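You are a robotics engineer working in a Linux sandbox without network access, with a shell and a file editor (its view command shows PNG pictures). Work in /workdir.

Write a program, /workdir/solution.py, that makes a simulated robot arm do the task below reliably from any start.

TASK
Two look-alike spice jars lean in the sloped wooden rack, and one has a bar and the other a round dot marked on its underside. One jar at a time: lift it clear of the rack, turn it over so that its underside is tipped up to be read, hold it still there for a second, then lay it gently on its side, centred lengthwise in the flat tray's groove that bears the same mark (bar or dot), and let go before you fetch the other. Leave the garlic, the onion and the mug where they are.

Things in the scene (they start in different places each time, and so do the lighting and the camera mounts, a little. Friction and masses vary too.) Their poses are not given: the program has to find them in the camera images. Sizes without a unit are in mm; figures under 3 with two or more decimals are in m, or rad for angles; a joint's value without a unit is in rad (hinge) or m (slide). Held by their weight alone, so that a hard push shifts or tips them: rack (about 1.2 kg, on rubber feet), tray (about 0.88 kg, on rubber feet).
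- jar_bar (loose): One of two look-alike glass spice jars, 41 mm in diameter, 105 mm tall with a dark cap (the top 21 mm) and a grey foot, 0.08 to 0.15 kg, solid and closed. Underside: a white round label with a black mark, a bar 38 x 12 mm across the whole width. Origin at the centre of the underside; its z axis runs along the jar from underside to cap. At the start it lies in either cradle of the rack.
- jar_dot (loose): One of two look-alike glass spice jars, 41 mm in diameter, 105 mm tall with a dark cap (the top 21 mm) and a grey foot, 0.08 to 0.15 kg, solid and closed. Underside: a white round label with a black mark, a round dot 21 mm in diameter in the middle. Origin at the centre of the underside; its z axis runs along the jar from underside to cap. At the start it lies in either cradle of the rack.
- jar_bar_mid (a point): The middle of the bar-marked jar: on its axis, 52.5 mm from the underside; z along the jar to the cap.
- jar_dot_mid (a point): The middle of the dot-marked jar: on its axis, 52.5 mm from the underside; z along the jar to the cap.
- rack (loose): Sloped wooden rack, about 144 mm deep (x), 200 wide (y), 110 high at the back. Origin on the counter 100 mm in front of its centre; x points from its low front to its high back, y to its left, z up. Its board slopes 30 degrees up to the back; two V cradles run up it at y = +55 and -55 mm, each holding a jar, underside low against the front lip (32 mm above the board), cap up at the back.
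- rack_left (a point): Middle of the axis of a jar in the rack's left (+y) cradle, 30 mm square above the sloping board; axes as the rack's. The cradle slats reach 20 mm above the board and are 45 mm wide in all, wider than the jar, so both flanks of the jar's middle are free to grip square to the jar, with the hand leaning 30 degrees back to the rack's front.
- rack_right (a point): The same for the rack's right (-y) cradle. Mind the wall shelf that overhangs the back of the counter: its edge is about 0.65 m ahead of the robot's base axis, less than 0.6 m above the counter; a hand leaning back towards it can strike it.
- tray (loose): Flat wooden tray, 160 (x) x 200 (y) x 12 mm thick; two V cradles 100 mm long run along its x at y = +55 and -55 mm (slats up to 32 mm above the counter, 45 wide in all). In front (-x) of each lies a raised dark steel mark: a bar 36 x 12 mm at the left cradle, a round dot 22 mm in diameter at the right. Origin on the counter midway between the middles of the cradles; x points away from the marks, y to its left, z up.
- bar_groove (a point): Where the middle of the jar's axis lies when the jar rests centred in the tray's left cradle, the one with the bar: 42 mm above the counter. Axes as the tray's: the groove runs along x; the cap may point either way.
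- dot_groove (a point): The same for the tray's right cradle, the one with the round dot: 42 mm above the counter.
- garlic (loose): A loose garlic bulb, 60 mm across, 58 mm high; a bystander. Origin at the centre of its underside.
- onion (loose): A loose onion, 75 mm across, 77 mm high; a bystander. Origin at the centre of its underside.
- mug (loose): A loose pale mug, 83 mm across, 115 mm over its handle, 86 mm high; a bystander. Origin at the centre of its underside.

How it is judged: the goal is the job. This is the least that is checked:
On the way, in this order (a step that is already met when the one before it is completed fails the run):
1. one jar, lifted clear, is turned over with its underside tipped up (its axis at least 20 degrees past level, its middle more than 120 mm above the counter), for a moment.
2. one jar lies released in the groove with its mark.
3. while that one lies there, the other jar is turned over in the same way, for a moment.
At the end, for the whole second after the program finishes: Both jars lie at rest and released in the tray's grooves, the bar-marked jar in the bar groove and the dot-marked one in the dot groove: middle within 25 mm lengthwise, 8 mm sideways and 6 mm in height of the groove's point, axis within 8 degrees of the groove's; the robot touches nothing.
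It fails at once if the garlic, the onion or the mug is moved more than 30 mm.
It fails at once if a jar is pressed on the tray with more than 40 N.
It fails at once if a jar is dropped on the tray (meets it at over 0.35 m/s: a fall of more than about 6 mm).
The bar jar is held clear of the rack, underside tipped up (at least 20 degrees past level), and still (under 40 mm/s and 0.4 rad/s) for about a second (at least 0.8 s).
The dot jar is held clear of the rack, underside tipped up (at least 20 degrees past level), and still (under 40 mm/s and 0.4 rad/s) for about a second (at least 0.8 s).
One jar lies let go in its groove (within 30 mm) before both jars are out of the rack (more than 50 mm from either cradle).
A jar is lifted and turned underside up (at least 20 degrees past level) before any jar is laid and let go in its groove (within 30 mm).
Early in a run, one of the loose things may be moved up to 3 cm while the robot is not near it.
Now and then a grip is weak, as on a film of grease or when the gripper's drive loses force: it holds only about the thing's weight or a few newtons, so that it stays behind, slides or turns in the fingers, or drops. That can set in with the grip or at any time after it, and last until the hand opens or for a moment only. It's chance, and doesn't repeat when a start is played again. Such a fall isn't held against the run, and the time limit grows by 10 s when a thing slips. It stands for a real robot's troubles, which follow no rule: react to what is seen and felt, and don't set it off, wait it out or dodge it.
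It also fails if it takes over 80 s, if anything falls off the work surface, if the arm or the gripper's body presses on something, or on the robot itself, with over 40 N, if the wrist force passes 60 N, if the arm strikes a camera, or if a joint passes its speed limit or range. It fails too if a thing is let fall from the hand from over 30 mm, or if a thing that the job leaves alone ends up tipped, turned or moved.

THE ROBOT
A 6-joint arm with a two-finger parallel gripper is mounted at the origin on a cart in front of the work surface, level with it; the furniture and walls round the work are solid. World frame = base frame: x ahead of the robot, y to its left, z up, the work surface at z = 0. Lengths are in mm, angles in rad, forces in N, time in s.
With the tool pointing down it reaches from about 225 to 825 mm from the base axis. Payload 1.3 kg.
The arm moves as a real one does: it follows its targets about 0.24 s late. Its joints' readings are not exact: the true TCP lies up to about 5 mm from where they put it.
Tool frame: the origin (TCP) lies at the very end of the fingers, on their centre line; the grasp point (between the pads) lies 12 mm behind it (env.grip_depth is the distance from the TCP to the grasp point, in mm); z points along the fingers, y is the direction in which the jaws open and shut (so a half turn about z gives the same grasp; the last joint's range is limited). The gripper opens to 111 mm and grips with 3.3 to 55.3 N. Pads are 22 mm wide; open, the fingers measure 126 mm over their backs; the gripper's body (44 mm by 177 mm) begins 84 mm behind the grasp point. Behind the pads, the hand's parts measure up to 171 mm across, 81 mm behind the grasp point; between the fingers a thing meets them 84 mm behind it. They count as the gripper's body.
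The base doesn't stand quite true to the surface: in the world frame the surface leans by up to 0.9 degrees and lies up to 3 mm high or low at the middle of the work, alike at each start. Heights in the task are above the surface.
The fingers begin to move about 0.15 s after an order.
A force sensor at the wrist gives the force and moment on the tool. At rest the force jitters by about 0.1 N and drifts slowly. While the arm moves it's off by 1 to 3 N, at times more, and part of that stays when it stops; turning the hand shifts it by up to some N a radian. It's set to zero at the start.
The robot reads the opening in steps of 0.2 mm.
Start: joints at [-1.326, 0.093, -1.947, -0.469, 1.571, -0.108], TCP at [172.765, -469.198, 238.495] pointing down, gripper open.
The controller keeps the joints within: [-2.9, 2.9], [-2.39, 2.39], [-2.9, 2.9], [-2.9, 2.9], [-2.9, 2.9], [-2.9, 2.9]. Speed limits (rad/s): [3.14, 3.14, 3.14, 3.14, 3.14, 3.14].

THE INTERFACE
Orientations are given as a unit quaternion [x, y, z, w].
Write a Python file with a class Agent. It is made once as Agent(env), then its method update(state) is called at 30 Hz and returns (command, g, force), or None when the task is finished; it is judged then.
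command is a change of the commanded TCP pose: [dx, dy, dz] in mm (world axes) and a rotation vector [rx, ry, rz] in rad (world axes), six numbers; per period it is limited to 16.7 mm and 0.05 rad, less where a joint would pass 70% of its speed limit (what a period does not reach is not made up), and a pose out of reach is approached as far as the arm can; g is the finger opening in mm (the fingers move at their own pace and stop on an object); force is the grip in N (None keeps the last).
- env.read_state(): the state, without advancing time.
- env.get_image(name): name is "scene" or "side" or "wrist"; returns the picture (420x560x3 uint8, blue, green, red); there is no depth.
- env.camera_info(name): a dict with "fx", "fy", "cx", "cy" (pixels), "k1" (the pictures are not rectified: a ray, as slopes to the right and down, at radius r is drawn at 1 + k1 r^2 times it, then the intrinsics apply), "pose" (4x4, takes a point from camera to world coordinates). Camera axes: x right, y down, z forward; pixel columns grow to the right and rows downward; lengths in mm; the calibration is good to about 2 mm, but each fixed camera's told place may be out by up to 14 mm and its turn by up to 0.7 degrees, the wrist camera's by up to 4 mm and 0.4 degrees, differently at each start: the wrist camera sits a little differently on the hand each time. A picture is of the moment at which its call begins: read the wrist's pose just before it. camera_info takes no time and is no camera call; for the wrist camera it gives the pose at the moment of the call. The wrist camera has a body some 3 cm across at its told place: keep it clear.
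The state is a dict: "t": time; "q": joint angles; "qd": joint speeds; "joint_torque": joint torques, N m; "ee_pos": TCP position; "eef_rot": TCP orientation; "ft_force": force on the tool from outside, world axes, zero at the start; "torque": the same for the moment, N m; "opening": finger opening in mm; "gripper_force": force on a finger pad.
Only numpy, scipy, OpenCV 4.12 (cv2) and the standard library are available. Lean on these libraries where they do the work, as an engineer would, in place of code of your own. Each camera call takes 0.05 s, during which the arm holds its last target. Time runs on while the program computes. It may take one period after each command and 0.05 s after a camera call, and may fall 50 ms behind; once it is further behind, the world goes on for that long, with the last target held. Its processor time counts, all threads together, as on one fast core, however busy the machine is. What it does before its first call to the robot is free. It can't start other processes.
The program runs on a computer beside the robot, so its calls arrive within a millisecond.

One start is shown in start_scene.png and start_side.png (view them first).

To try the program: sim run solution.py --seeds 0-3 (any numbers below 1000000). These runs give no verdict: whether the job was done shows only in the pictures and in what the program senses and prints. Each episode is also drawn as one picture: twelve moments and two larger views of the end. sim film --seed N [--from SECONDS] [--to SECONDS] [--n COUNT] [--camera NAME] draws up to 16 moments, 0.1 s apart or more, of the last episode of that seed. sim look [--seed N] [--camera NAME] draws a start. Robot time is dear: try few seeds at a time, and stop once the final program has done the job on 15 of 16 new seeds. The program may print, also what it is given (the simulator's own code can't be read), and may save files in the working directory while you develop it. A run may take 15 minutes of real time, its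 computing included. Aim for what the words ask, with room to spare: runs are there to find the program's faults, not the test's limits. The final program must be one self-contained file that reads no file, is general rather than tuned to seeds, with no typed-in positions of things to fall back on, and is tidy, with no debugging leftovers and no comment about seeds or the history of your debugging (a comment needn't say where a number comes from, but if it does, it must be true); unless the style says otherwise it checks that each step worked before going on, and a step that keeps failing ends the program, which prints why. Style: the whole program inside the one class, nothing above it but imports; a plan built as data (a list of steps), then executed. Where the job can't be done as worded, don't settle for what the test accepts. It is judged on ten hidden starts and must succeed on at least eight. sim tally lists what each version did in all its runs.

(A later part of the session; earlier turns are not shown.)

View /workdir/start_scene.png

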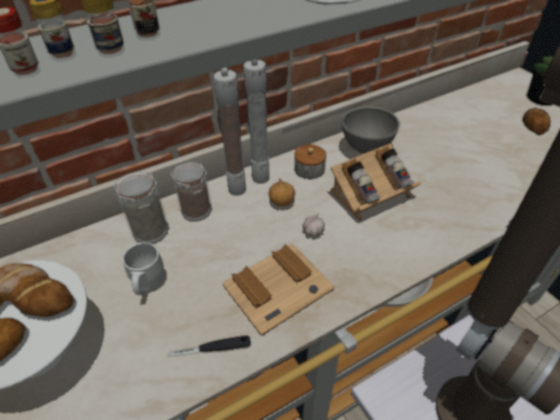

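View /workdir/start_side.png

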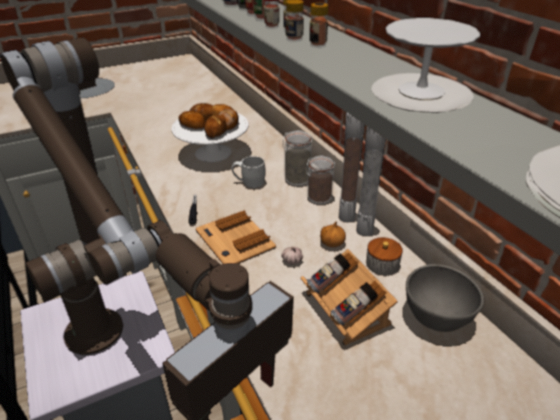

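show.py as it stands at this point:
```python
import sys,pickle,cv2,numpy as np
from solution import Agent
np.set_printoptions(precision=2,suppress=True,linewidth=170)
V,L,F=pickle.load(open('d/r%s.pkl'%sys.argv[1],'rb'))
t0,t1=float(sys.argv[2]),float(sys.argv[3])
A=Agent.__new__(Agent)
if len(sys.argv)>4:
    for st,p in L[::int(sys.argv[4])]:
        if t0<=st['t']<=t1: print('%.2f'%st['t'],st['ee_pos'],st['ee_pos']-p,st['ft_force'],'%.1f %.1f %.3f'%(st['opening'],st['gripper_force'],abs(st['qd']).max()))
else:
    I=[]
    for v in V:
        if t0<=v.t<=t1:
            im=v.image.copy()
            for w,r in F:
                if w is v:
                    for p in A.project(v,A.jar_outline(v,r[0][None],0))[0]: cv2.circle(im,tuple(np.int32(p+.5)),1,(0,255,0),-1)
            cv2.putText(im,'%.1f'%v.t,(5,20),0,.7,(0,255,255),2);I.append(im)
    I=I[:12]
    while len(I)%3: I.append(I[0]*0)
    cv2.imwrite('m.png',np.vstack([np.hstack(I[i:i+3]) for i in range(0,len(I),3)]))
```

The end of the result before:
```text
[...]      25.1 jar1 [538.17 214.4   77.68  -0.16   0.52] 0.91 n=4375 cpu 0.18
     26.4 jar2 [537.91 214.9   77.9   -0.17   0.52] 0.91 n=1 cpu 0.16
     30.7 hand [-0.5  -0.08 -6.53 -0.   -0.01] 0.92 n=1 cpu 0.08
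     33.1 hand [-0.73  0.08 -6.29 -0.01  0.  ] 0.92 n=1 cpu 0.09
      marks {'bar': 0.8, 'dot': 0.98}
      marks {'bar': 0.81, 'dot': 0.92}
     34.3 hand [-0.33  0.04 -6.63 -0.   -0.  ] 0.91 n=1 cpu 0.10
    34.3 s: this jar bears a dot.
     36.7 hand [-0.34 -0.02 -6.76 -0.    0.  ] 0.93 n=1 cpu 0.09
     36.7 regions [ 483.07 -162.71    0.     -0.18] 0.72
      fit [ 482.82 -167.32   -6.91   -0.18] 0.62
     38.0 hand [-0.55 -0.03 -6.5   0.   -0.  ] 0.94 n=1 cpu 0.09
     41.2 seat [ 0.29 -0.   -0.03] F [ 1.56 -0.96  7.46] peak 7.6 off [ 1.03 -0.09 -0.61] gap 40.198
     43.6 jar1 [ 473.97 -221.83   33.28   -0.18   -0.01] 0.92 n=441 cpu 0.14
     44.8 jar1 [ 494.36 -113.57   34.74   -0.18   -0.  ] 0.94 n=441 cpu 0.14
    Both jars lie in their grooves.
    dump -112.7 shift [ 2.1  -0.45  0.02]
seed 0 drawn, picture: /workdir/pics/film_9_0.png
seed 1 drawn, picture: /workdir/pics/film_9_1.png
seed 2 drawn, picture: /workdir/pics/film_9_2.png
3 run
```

```bash
cd /workdir; python3 show.py -105.5 18.3 22 2; python3 show.py -85.8 11 34
```

View /workdir/m.png

View /workdir/pics/film_9_0.png

```text
18.32 [ 486.69 -238.86   40.82] [ 0.78 -1.42  5.05] [-2.56 -1.35 -2.1 ] 40.2 35.0 0.112
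18.38 [ 486.2  -239.07   38.77] [ 0.3  -1.63  3.  ] [-2.28 -0.84 -1.71] 40.2 35.0 0.074
18.45 [ 485.96 -239.15   37.58] [ 0.05 -1.71  1.8 ] [-2.92 -1.26 -1.86] 40.2 35.0 0.044
18.52 [ 485.8  -239.21   36.9 ] [-0.11 -1.77  1.12] [-2.64 -1.24 -1.77] 40.2 35.0 0.026
18.58 [ 485.68 -239.21   36.49] [-0.23 -1.77  1.12] [-2.6  -1.21 -1.64] 40.2 35.0 0.012
18.65 [ 485.6  -239.18   36.25] [-0.31 -1.74  1.66] [-2.61 -0.92 -2.12] 40.2 35.0 0.008
18.72 [ 485.58 -239.16   36.04] [-0.33 -1.72  2.25] [-2.72 -1.07 -1.71] 40.2 35.0 0.013
18.78 [ 485.55 -239.13   35.65] [-0.36 -1.69  2.65] [-2.68 -0.85 -1.66] 40.2 35.0 0.018
18.85 [ 485.47 -239.09   35.04] [-0.44 -1.65  2.84] [-2.67 -1.09 -1.87] 40.2 35.0 0.024
18.92 [ 485.42 -239.05   34.35] [-0.49 -1.61  2.94] [-2.46 -1.09 -1.98] 40.2 35.0 0.027
18.98 [ 485.39 -239.03   33.61] [-0.52 -1.59  2.99] [-2.45 -1.36 -2.09] 40.2 35.0 0.034
19.05 [ 485.37 -239.01   32.84] [-0.54 -1.57  3.01] [-2.31 -1.43 -1.88] 40.2 35.0 0.029
19.12 [ 485.35 -239.01   32.05] [-0.55 -1.57  3.02] [-2.56 -1.07 -1.61] 40.2 35.0 0.038
19.18 [ 485.35 -239.     31.27] [-0.56 -1.56  3.03] [-2.95 -1.21 -1.65] 40.2 35.0 0.034
19.25 [ 485.34 -239.     30.48] [-0.56 -1.56  3.03] [-2.84 -0.9  -1.82] 40.2 35.0 0.032
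19.32 [ 485.34 -239.     29.69] [-0.57 -1.56  3.03] [-2.77 -1.12 -2.16] 40.2 35.0 0.034
19.38 [ 485.34 -239.     28.9 ] [-0.57 -1.56  3.04] [-2.94 -0.98 -2.04] 40.2 35.0 0.035
19.45 [ 485.34 -239.     28.11] [-0.57 -1.56  3.04] [-2.94 -0.97 -1.83] 40.2 35.0 0.036
19.52 [ 485.33 -239.11   27.36] [-0.58 -1.67  3.08] [-2.51 -1.08 -1.37] 40.2 35.0 0.045
19.58 [ 485.26 -239.59   26.82] [-0.64 -2.15  3.34] [-2.83 -0.36 -0.05] 40.2 35.0 0.135
19.65 [ 485.78 -239.52   26.74] [-0.12 -2.13 -0.04] [-4.37  0.61  3.1 ] 40.2 35.0 0.044
19.72 [ 486.19 -239.48   26.71] [ 0.3  -2.24 -0.21] [-5.18  0.75  5.11] 40.2 35.0 0.012
19.78 [ 486.19 -239.48   26.72] [ 0.31 -2.36 -0.35] [-4.62  0.87  4.78] 40.2 35.0 0.006
19.85 [ 486.19 -239.48   26.72] [ 0.32 -2.48 -0.48] [-5.04  0.64  4.54] 40.2 35.0 0.005
19.92 [ 486.19 -239.48   26.72] [ 0.34 -2.61 -0.62] [-4.88  0.57  4.62] 40.2 35.0 0.004
19.98 [ 486.18 -239.48   26.72] [ 0.33 -2.7  -0.76] [-4.31  0.09  4.6 ] 40.2 35.0 0.015
20.05 [ 486.16 -239.47   26.72] [ 0.33 -2.77 -0.89] [-3.51 -0.25  4.48] 40.2 35.0 0.007
20.12 [ 486.15 -239.46   26.72] [ 0.32 -2.81 -1.03] [-2.94 -0.51  4.87] 40.2 35.0 0.011
20.18 [ 486.14 -239.46   26.72] [ 0.31 -2.82 -1.18] [-2.03 -0.88  4.67] 40.2 35.0 0.006
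20.25 [ 486.13 -239.45   26.72] [ 0.29 -2.81 -1.33] [-1.56 -1.23  4.73] 40.2 35.0 0.007
20.32 [ 486.11 -239.45   26.72] [ 0.28 -2.77 -1.48] [-0.98 -1.75  4.98] 40.2 35.0 0.008
20.38 [ 485.92 -239.46   26.74] [ 0.08 -2.71 -1.56] [-0.38 -2.21  3.8 ] 40.2 35.0 0.025
20.45 [ 485.32 -239.51   26.75] [-0.52 -2.7  -1.61] [-0.59 -2.08  3.2 ] 40.2 35.0 0.037
20.52 [ 484.6  -239.56   26.77] [-1.26 -2.68 -1.61] [-0.96 -2.24  2.75] 40.2 35.0 0.020
20.58 [ 484.05 -239.57   26.8 ] [-1.81 -2.64 -1.58] [-0.86 -1.88  2.28] 40.2 35.0 0.017
20.65 [ 483.67 -239.58   26.83] [-2.19 -2.62 -1.54] [-1.   -2.02  1.67] 40.2 35.0 0.007
20.72 [ 483.51 -239.55   26.86] [-2.35 -2.59 -1.5 ] [-1.25 -2.31  1.11] 40.2 35.0 0.013
20.78 [ 483.42 -239.54   26.89] [-2.45 -2.58 -1.48] [-1.59 -2.24  0.8 ] 40.2 35.0 0.030
20.85 [ 482.89 -238.74   26.28] [-2.98 -1.78 -2.09] [-2.56 -1.43  0.  ] 43.6 0.0 0.052
20.92 [ 482.31 -237.86   25.59] [-3.55 -0.9  -2.77] [-3.47 -0.83 -1.4 ] 52.5 0.0 0.017
20.98 [ 482.99 -237.72   26.08] [-2.87 -0.76 -2.28] [-2.46 -1.57 -0.13] 61.6 0.0 0.033
21.05 [ 482.99 -237.18   25.85] [-2.87 -0.22 -2.52] [-2.78 -1.13 -0.84] 65.0 0.0 0.028
21.12 [ 483.29 -237.09   26.28] [-2.57 -0.13 -2.09] [-2.69 -0.95 -0.73] 65.7 0.0 0.012
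21.18 [ 483.53 -236.67   26.41] [-2.33  0.29 -1.95] [-2.71 -0.88 -0.54] 65.9 0.0 0.011
21.25 [ 483.73 -236.43   26.63] [-2.13  0.53 -2.3 ] [-2.52 -1.1  -0.59] 66.1 0.0 0.004
21.32 [ 483.87 -236.28   26.72] [-2.03  0.67 -6.55] [-2.88 -0.68 -1.  ] 66.1 0.0 0.010
21.38 [ 484.04 -236.29   27.05] [ -1.92   0.66 -14.05] [-2.79 -0.92 -0.79] 66.1 0.0 0.017
21.45 [ 484.3  -236.45   28.4 ] [ -1.73   0.5  -22.46] [-2.65 -1.04 -1.12] 66.1 0.0 0.072
21.52 [ 484.21 -236.66   31.67] [ -1.89   0.28 -28.96] [-2.96 -1.18 -1.19] 66.1 0.0 0.201
21.58 [ 484.3  -236.94   37.12] [ -1.87  -0.01 -31.34] [-3.17 -0.72 -1.48] 66.1 0.0 0.280
21.65 [ 484.99 -237.45   44.81] [ -1.21  -0.52 -27.99] [-2.74 -0.21 -0.79] 66.1 0.0 0.320
21.72 [ 485.6  -237.77   53.07] [ -0.61  -0.84 -20.94] [-2.53 -1.14 -0.49] 66.1 0.0 0.320
21.78 [ 485.95 -237.93   60.45] [ -0.25  -1.   -18.53] [-2.3  -0.45 -0.34] 66.1 0.0 0.274
21.85 [ 486.01 -238.02   65.96] [ -0.2   -1.09 -22.21] [-1.89 -1.23  0.19] 66.1 0.0 0.231
21.92 [ 485.54 -237.78   70.13] [ -0.67  -0.85 -30.05] [-2.76 -0.87 -0.15] 66.1 0.0 0.247
21.98 [ 485.12 -237.61   75.27] [ -1.09  -0.68 -37.91] [-3.11 -1.13 -1.11] 66.1 0.0 0.310
```

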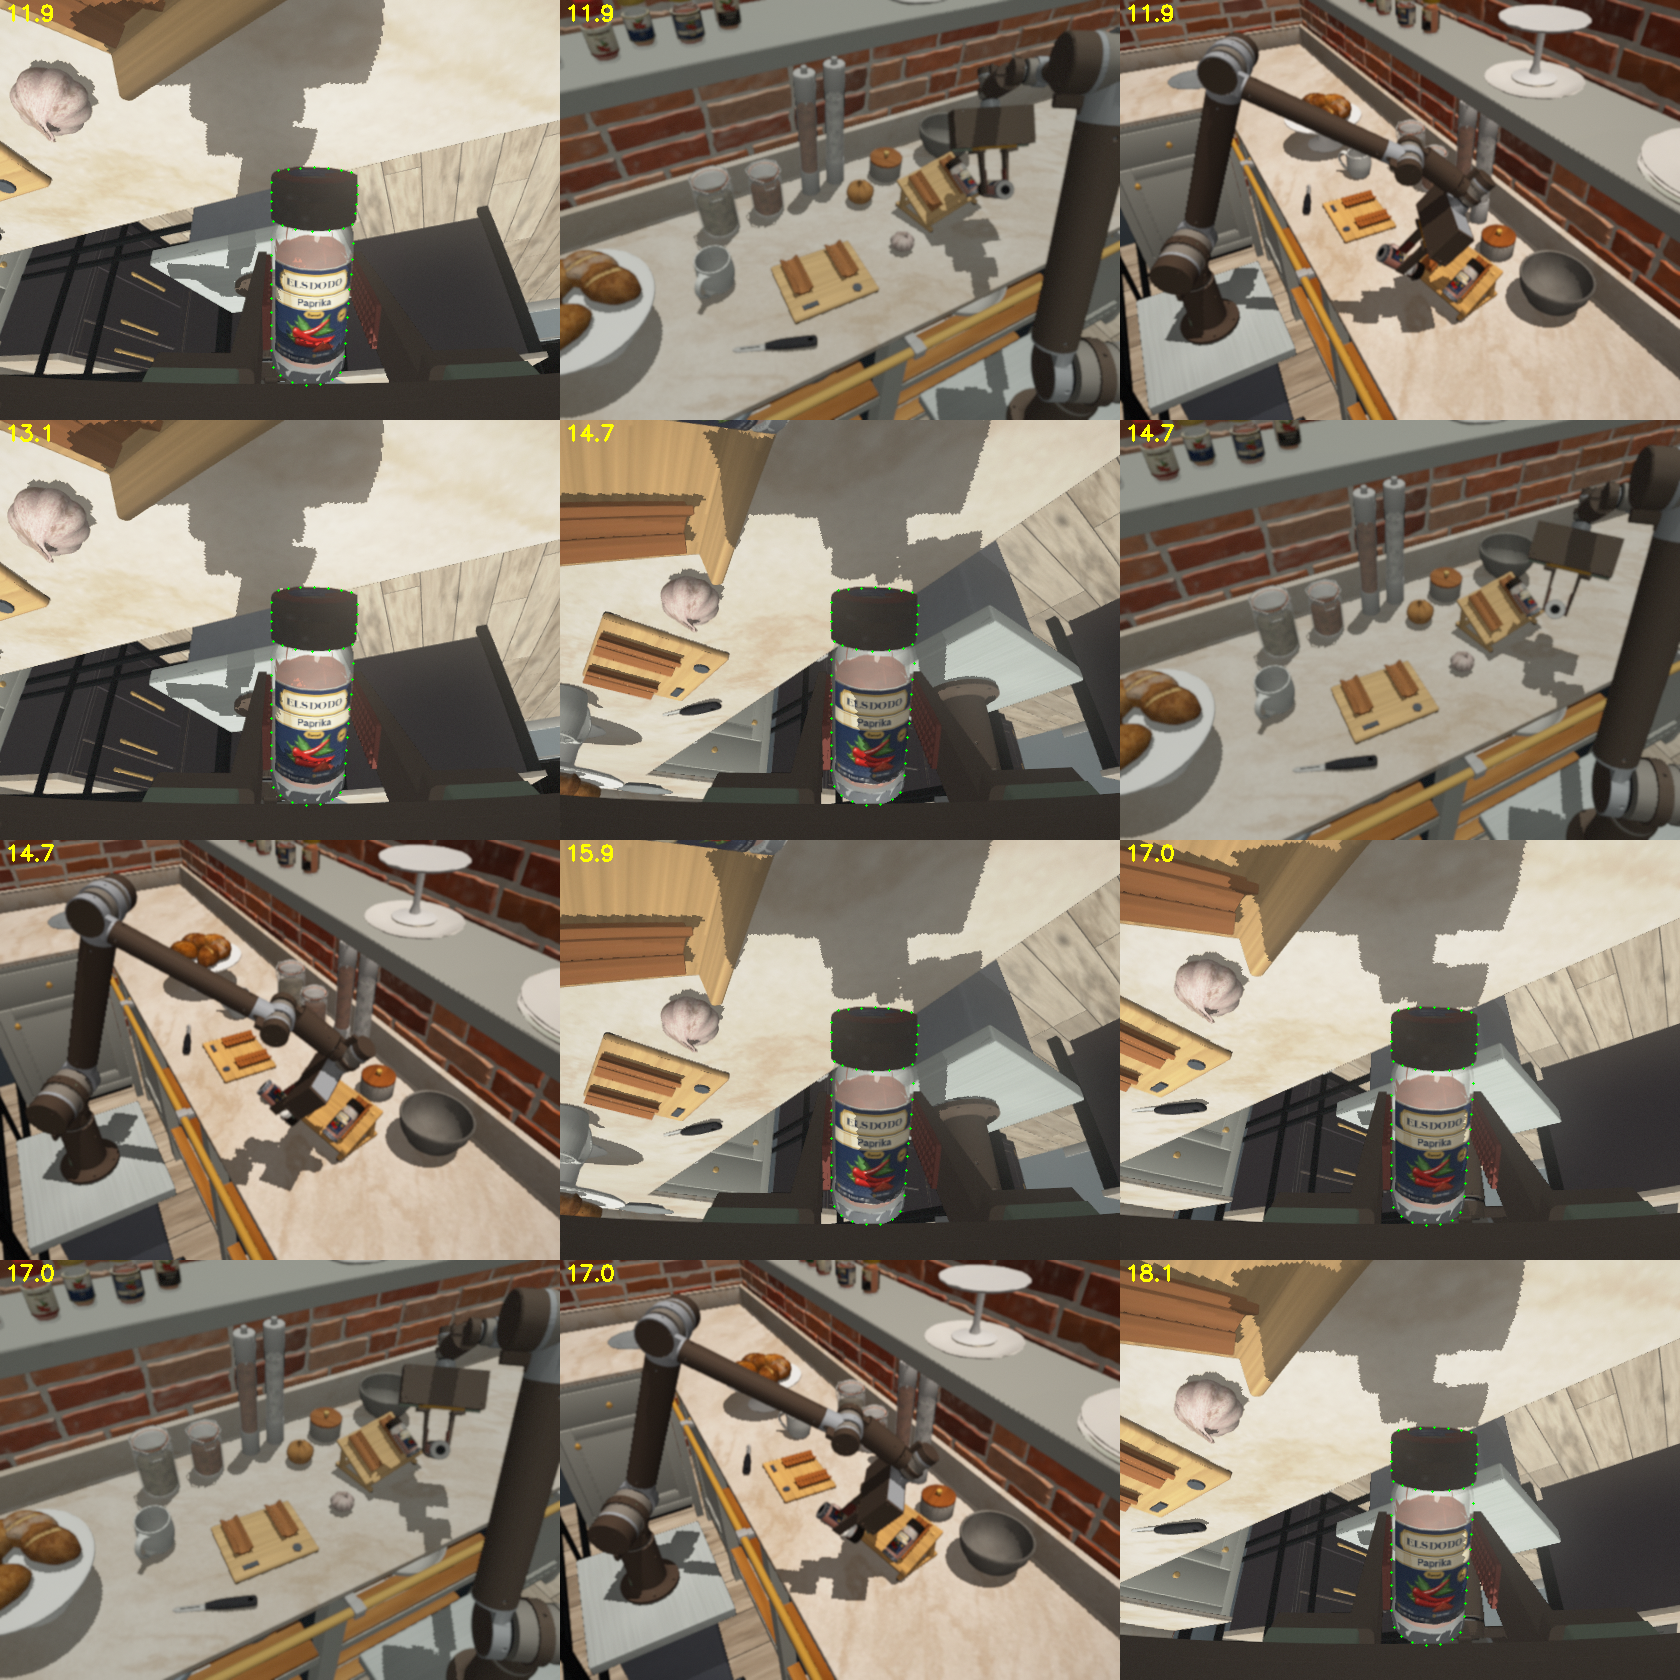

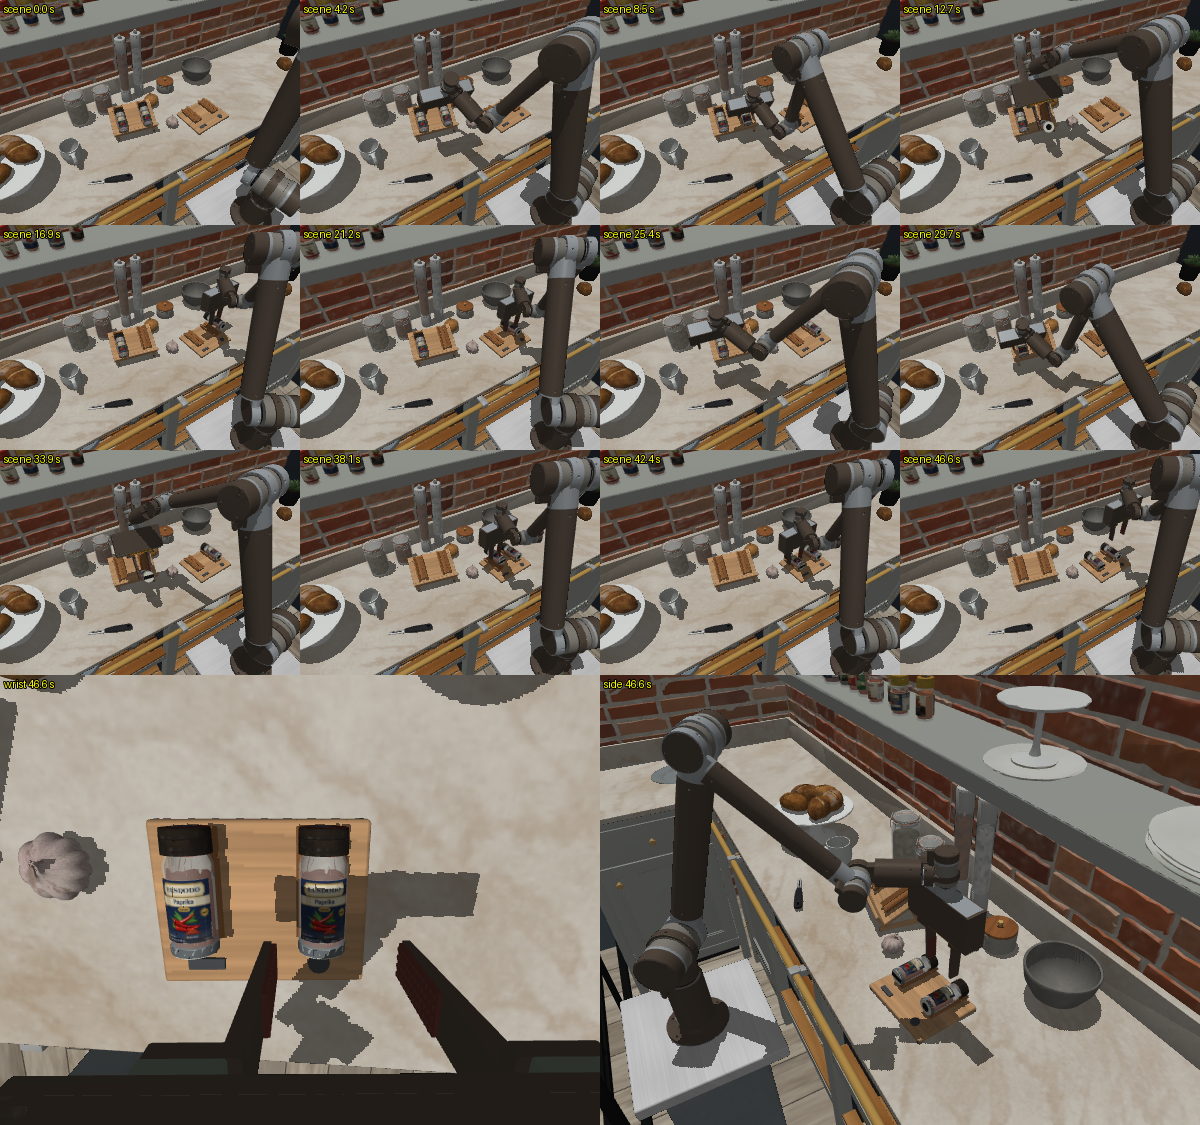

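```bash
cd /workdir; sed -i 's/I=I\[:12\]/I=I[:9]/' show.py; python3 show.py -85.8 27 39; cp m.png m2.png;  python3 show.py -85.8 55 62; python3 -c "
import cv2,numpy as np
cv2.imwrite('m.png',np.vstack([cv2.imread('m2.png'),cv2.imread('m.png')[:420]]))"
```

View /workdir/m.png

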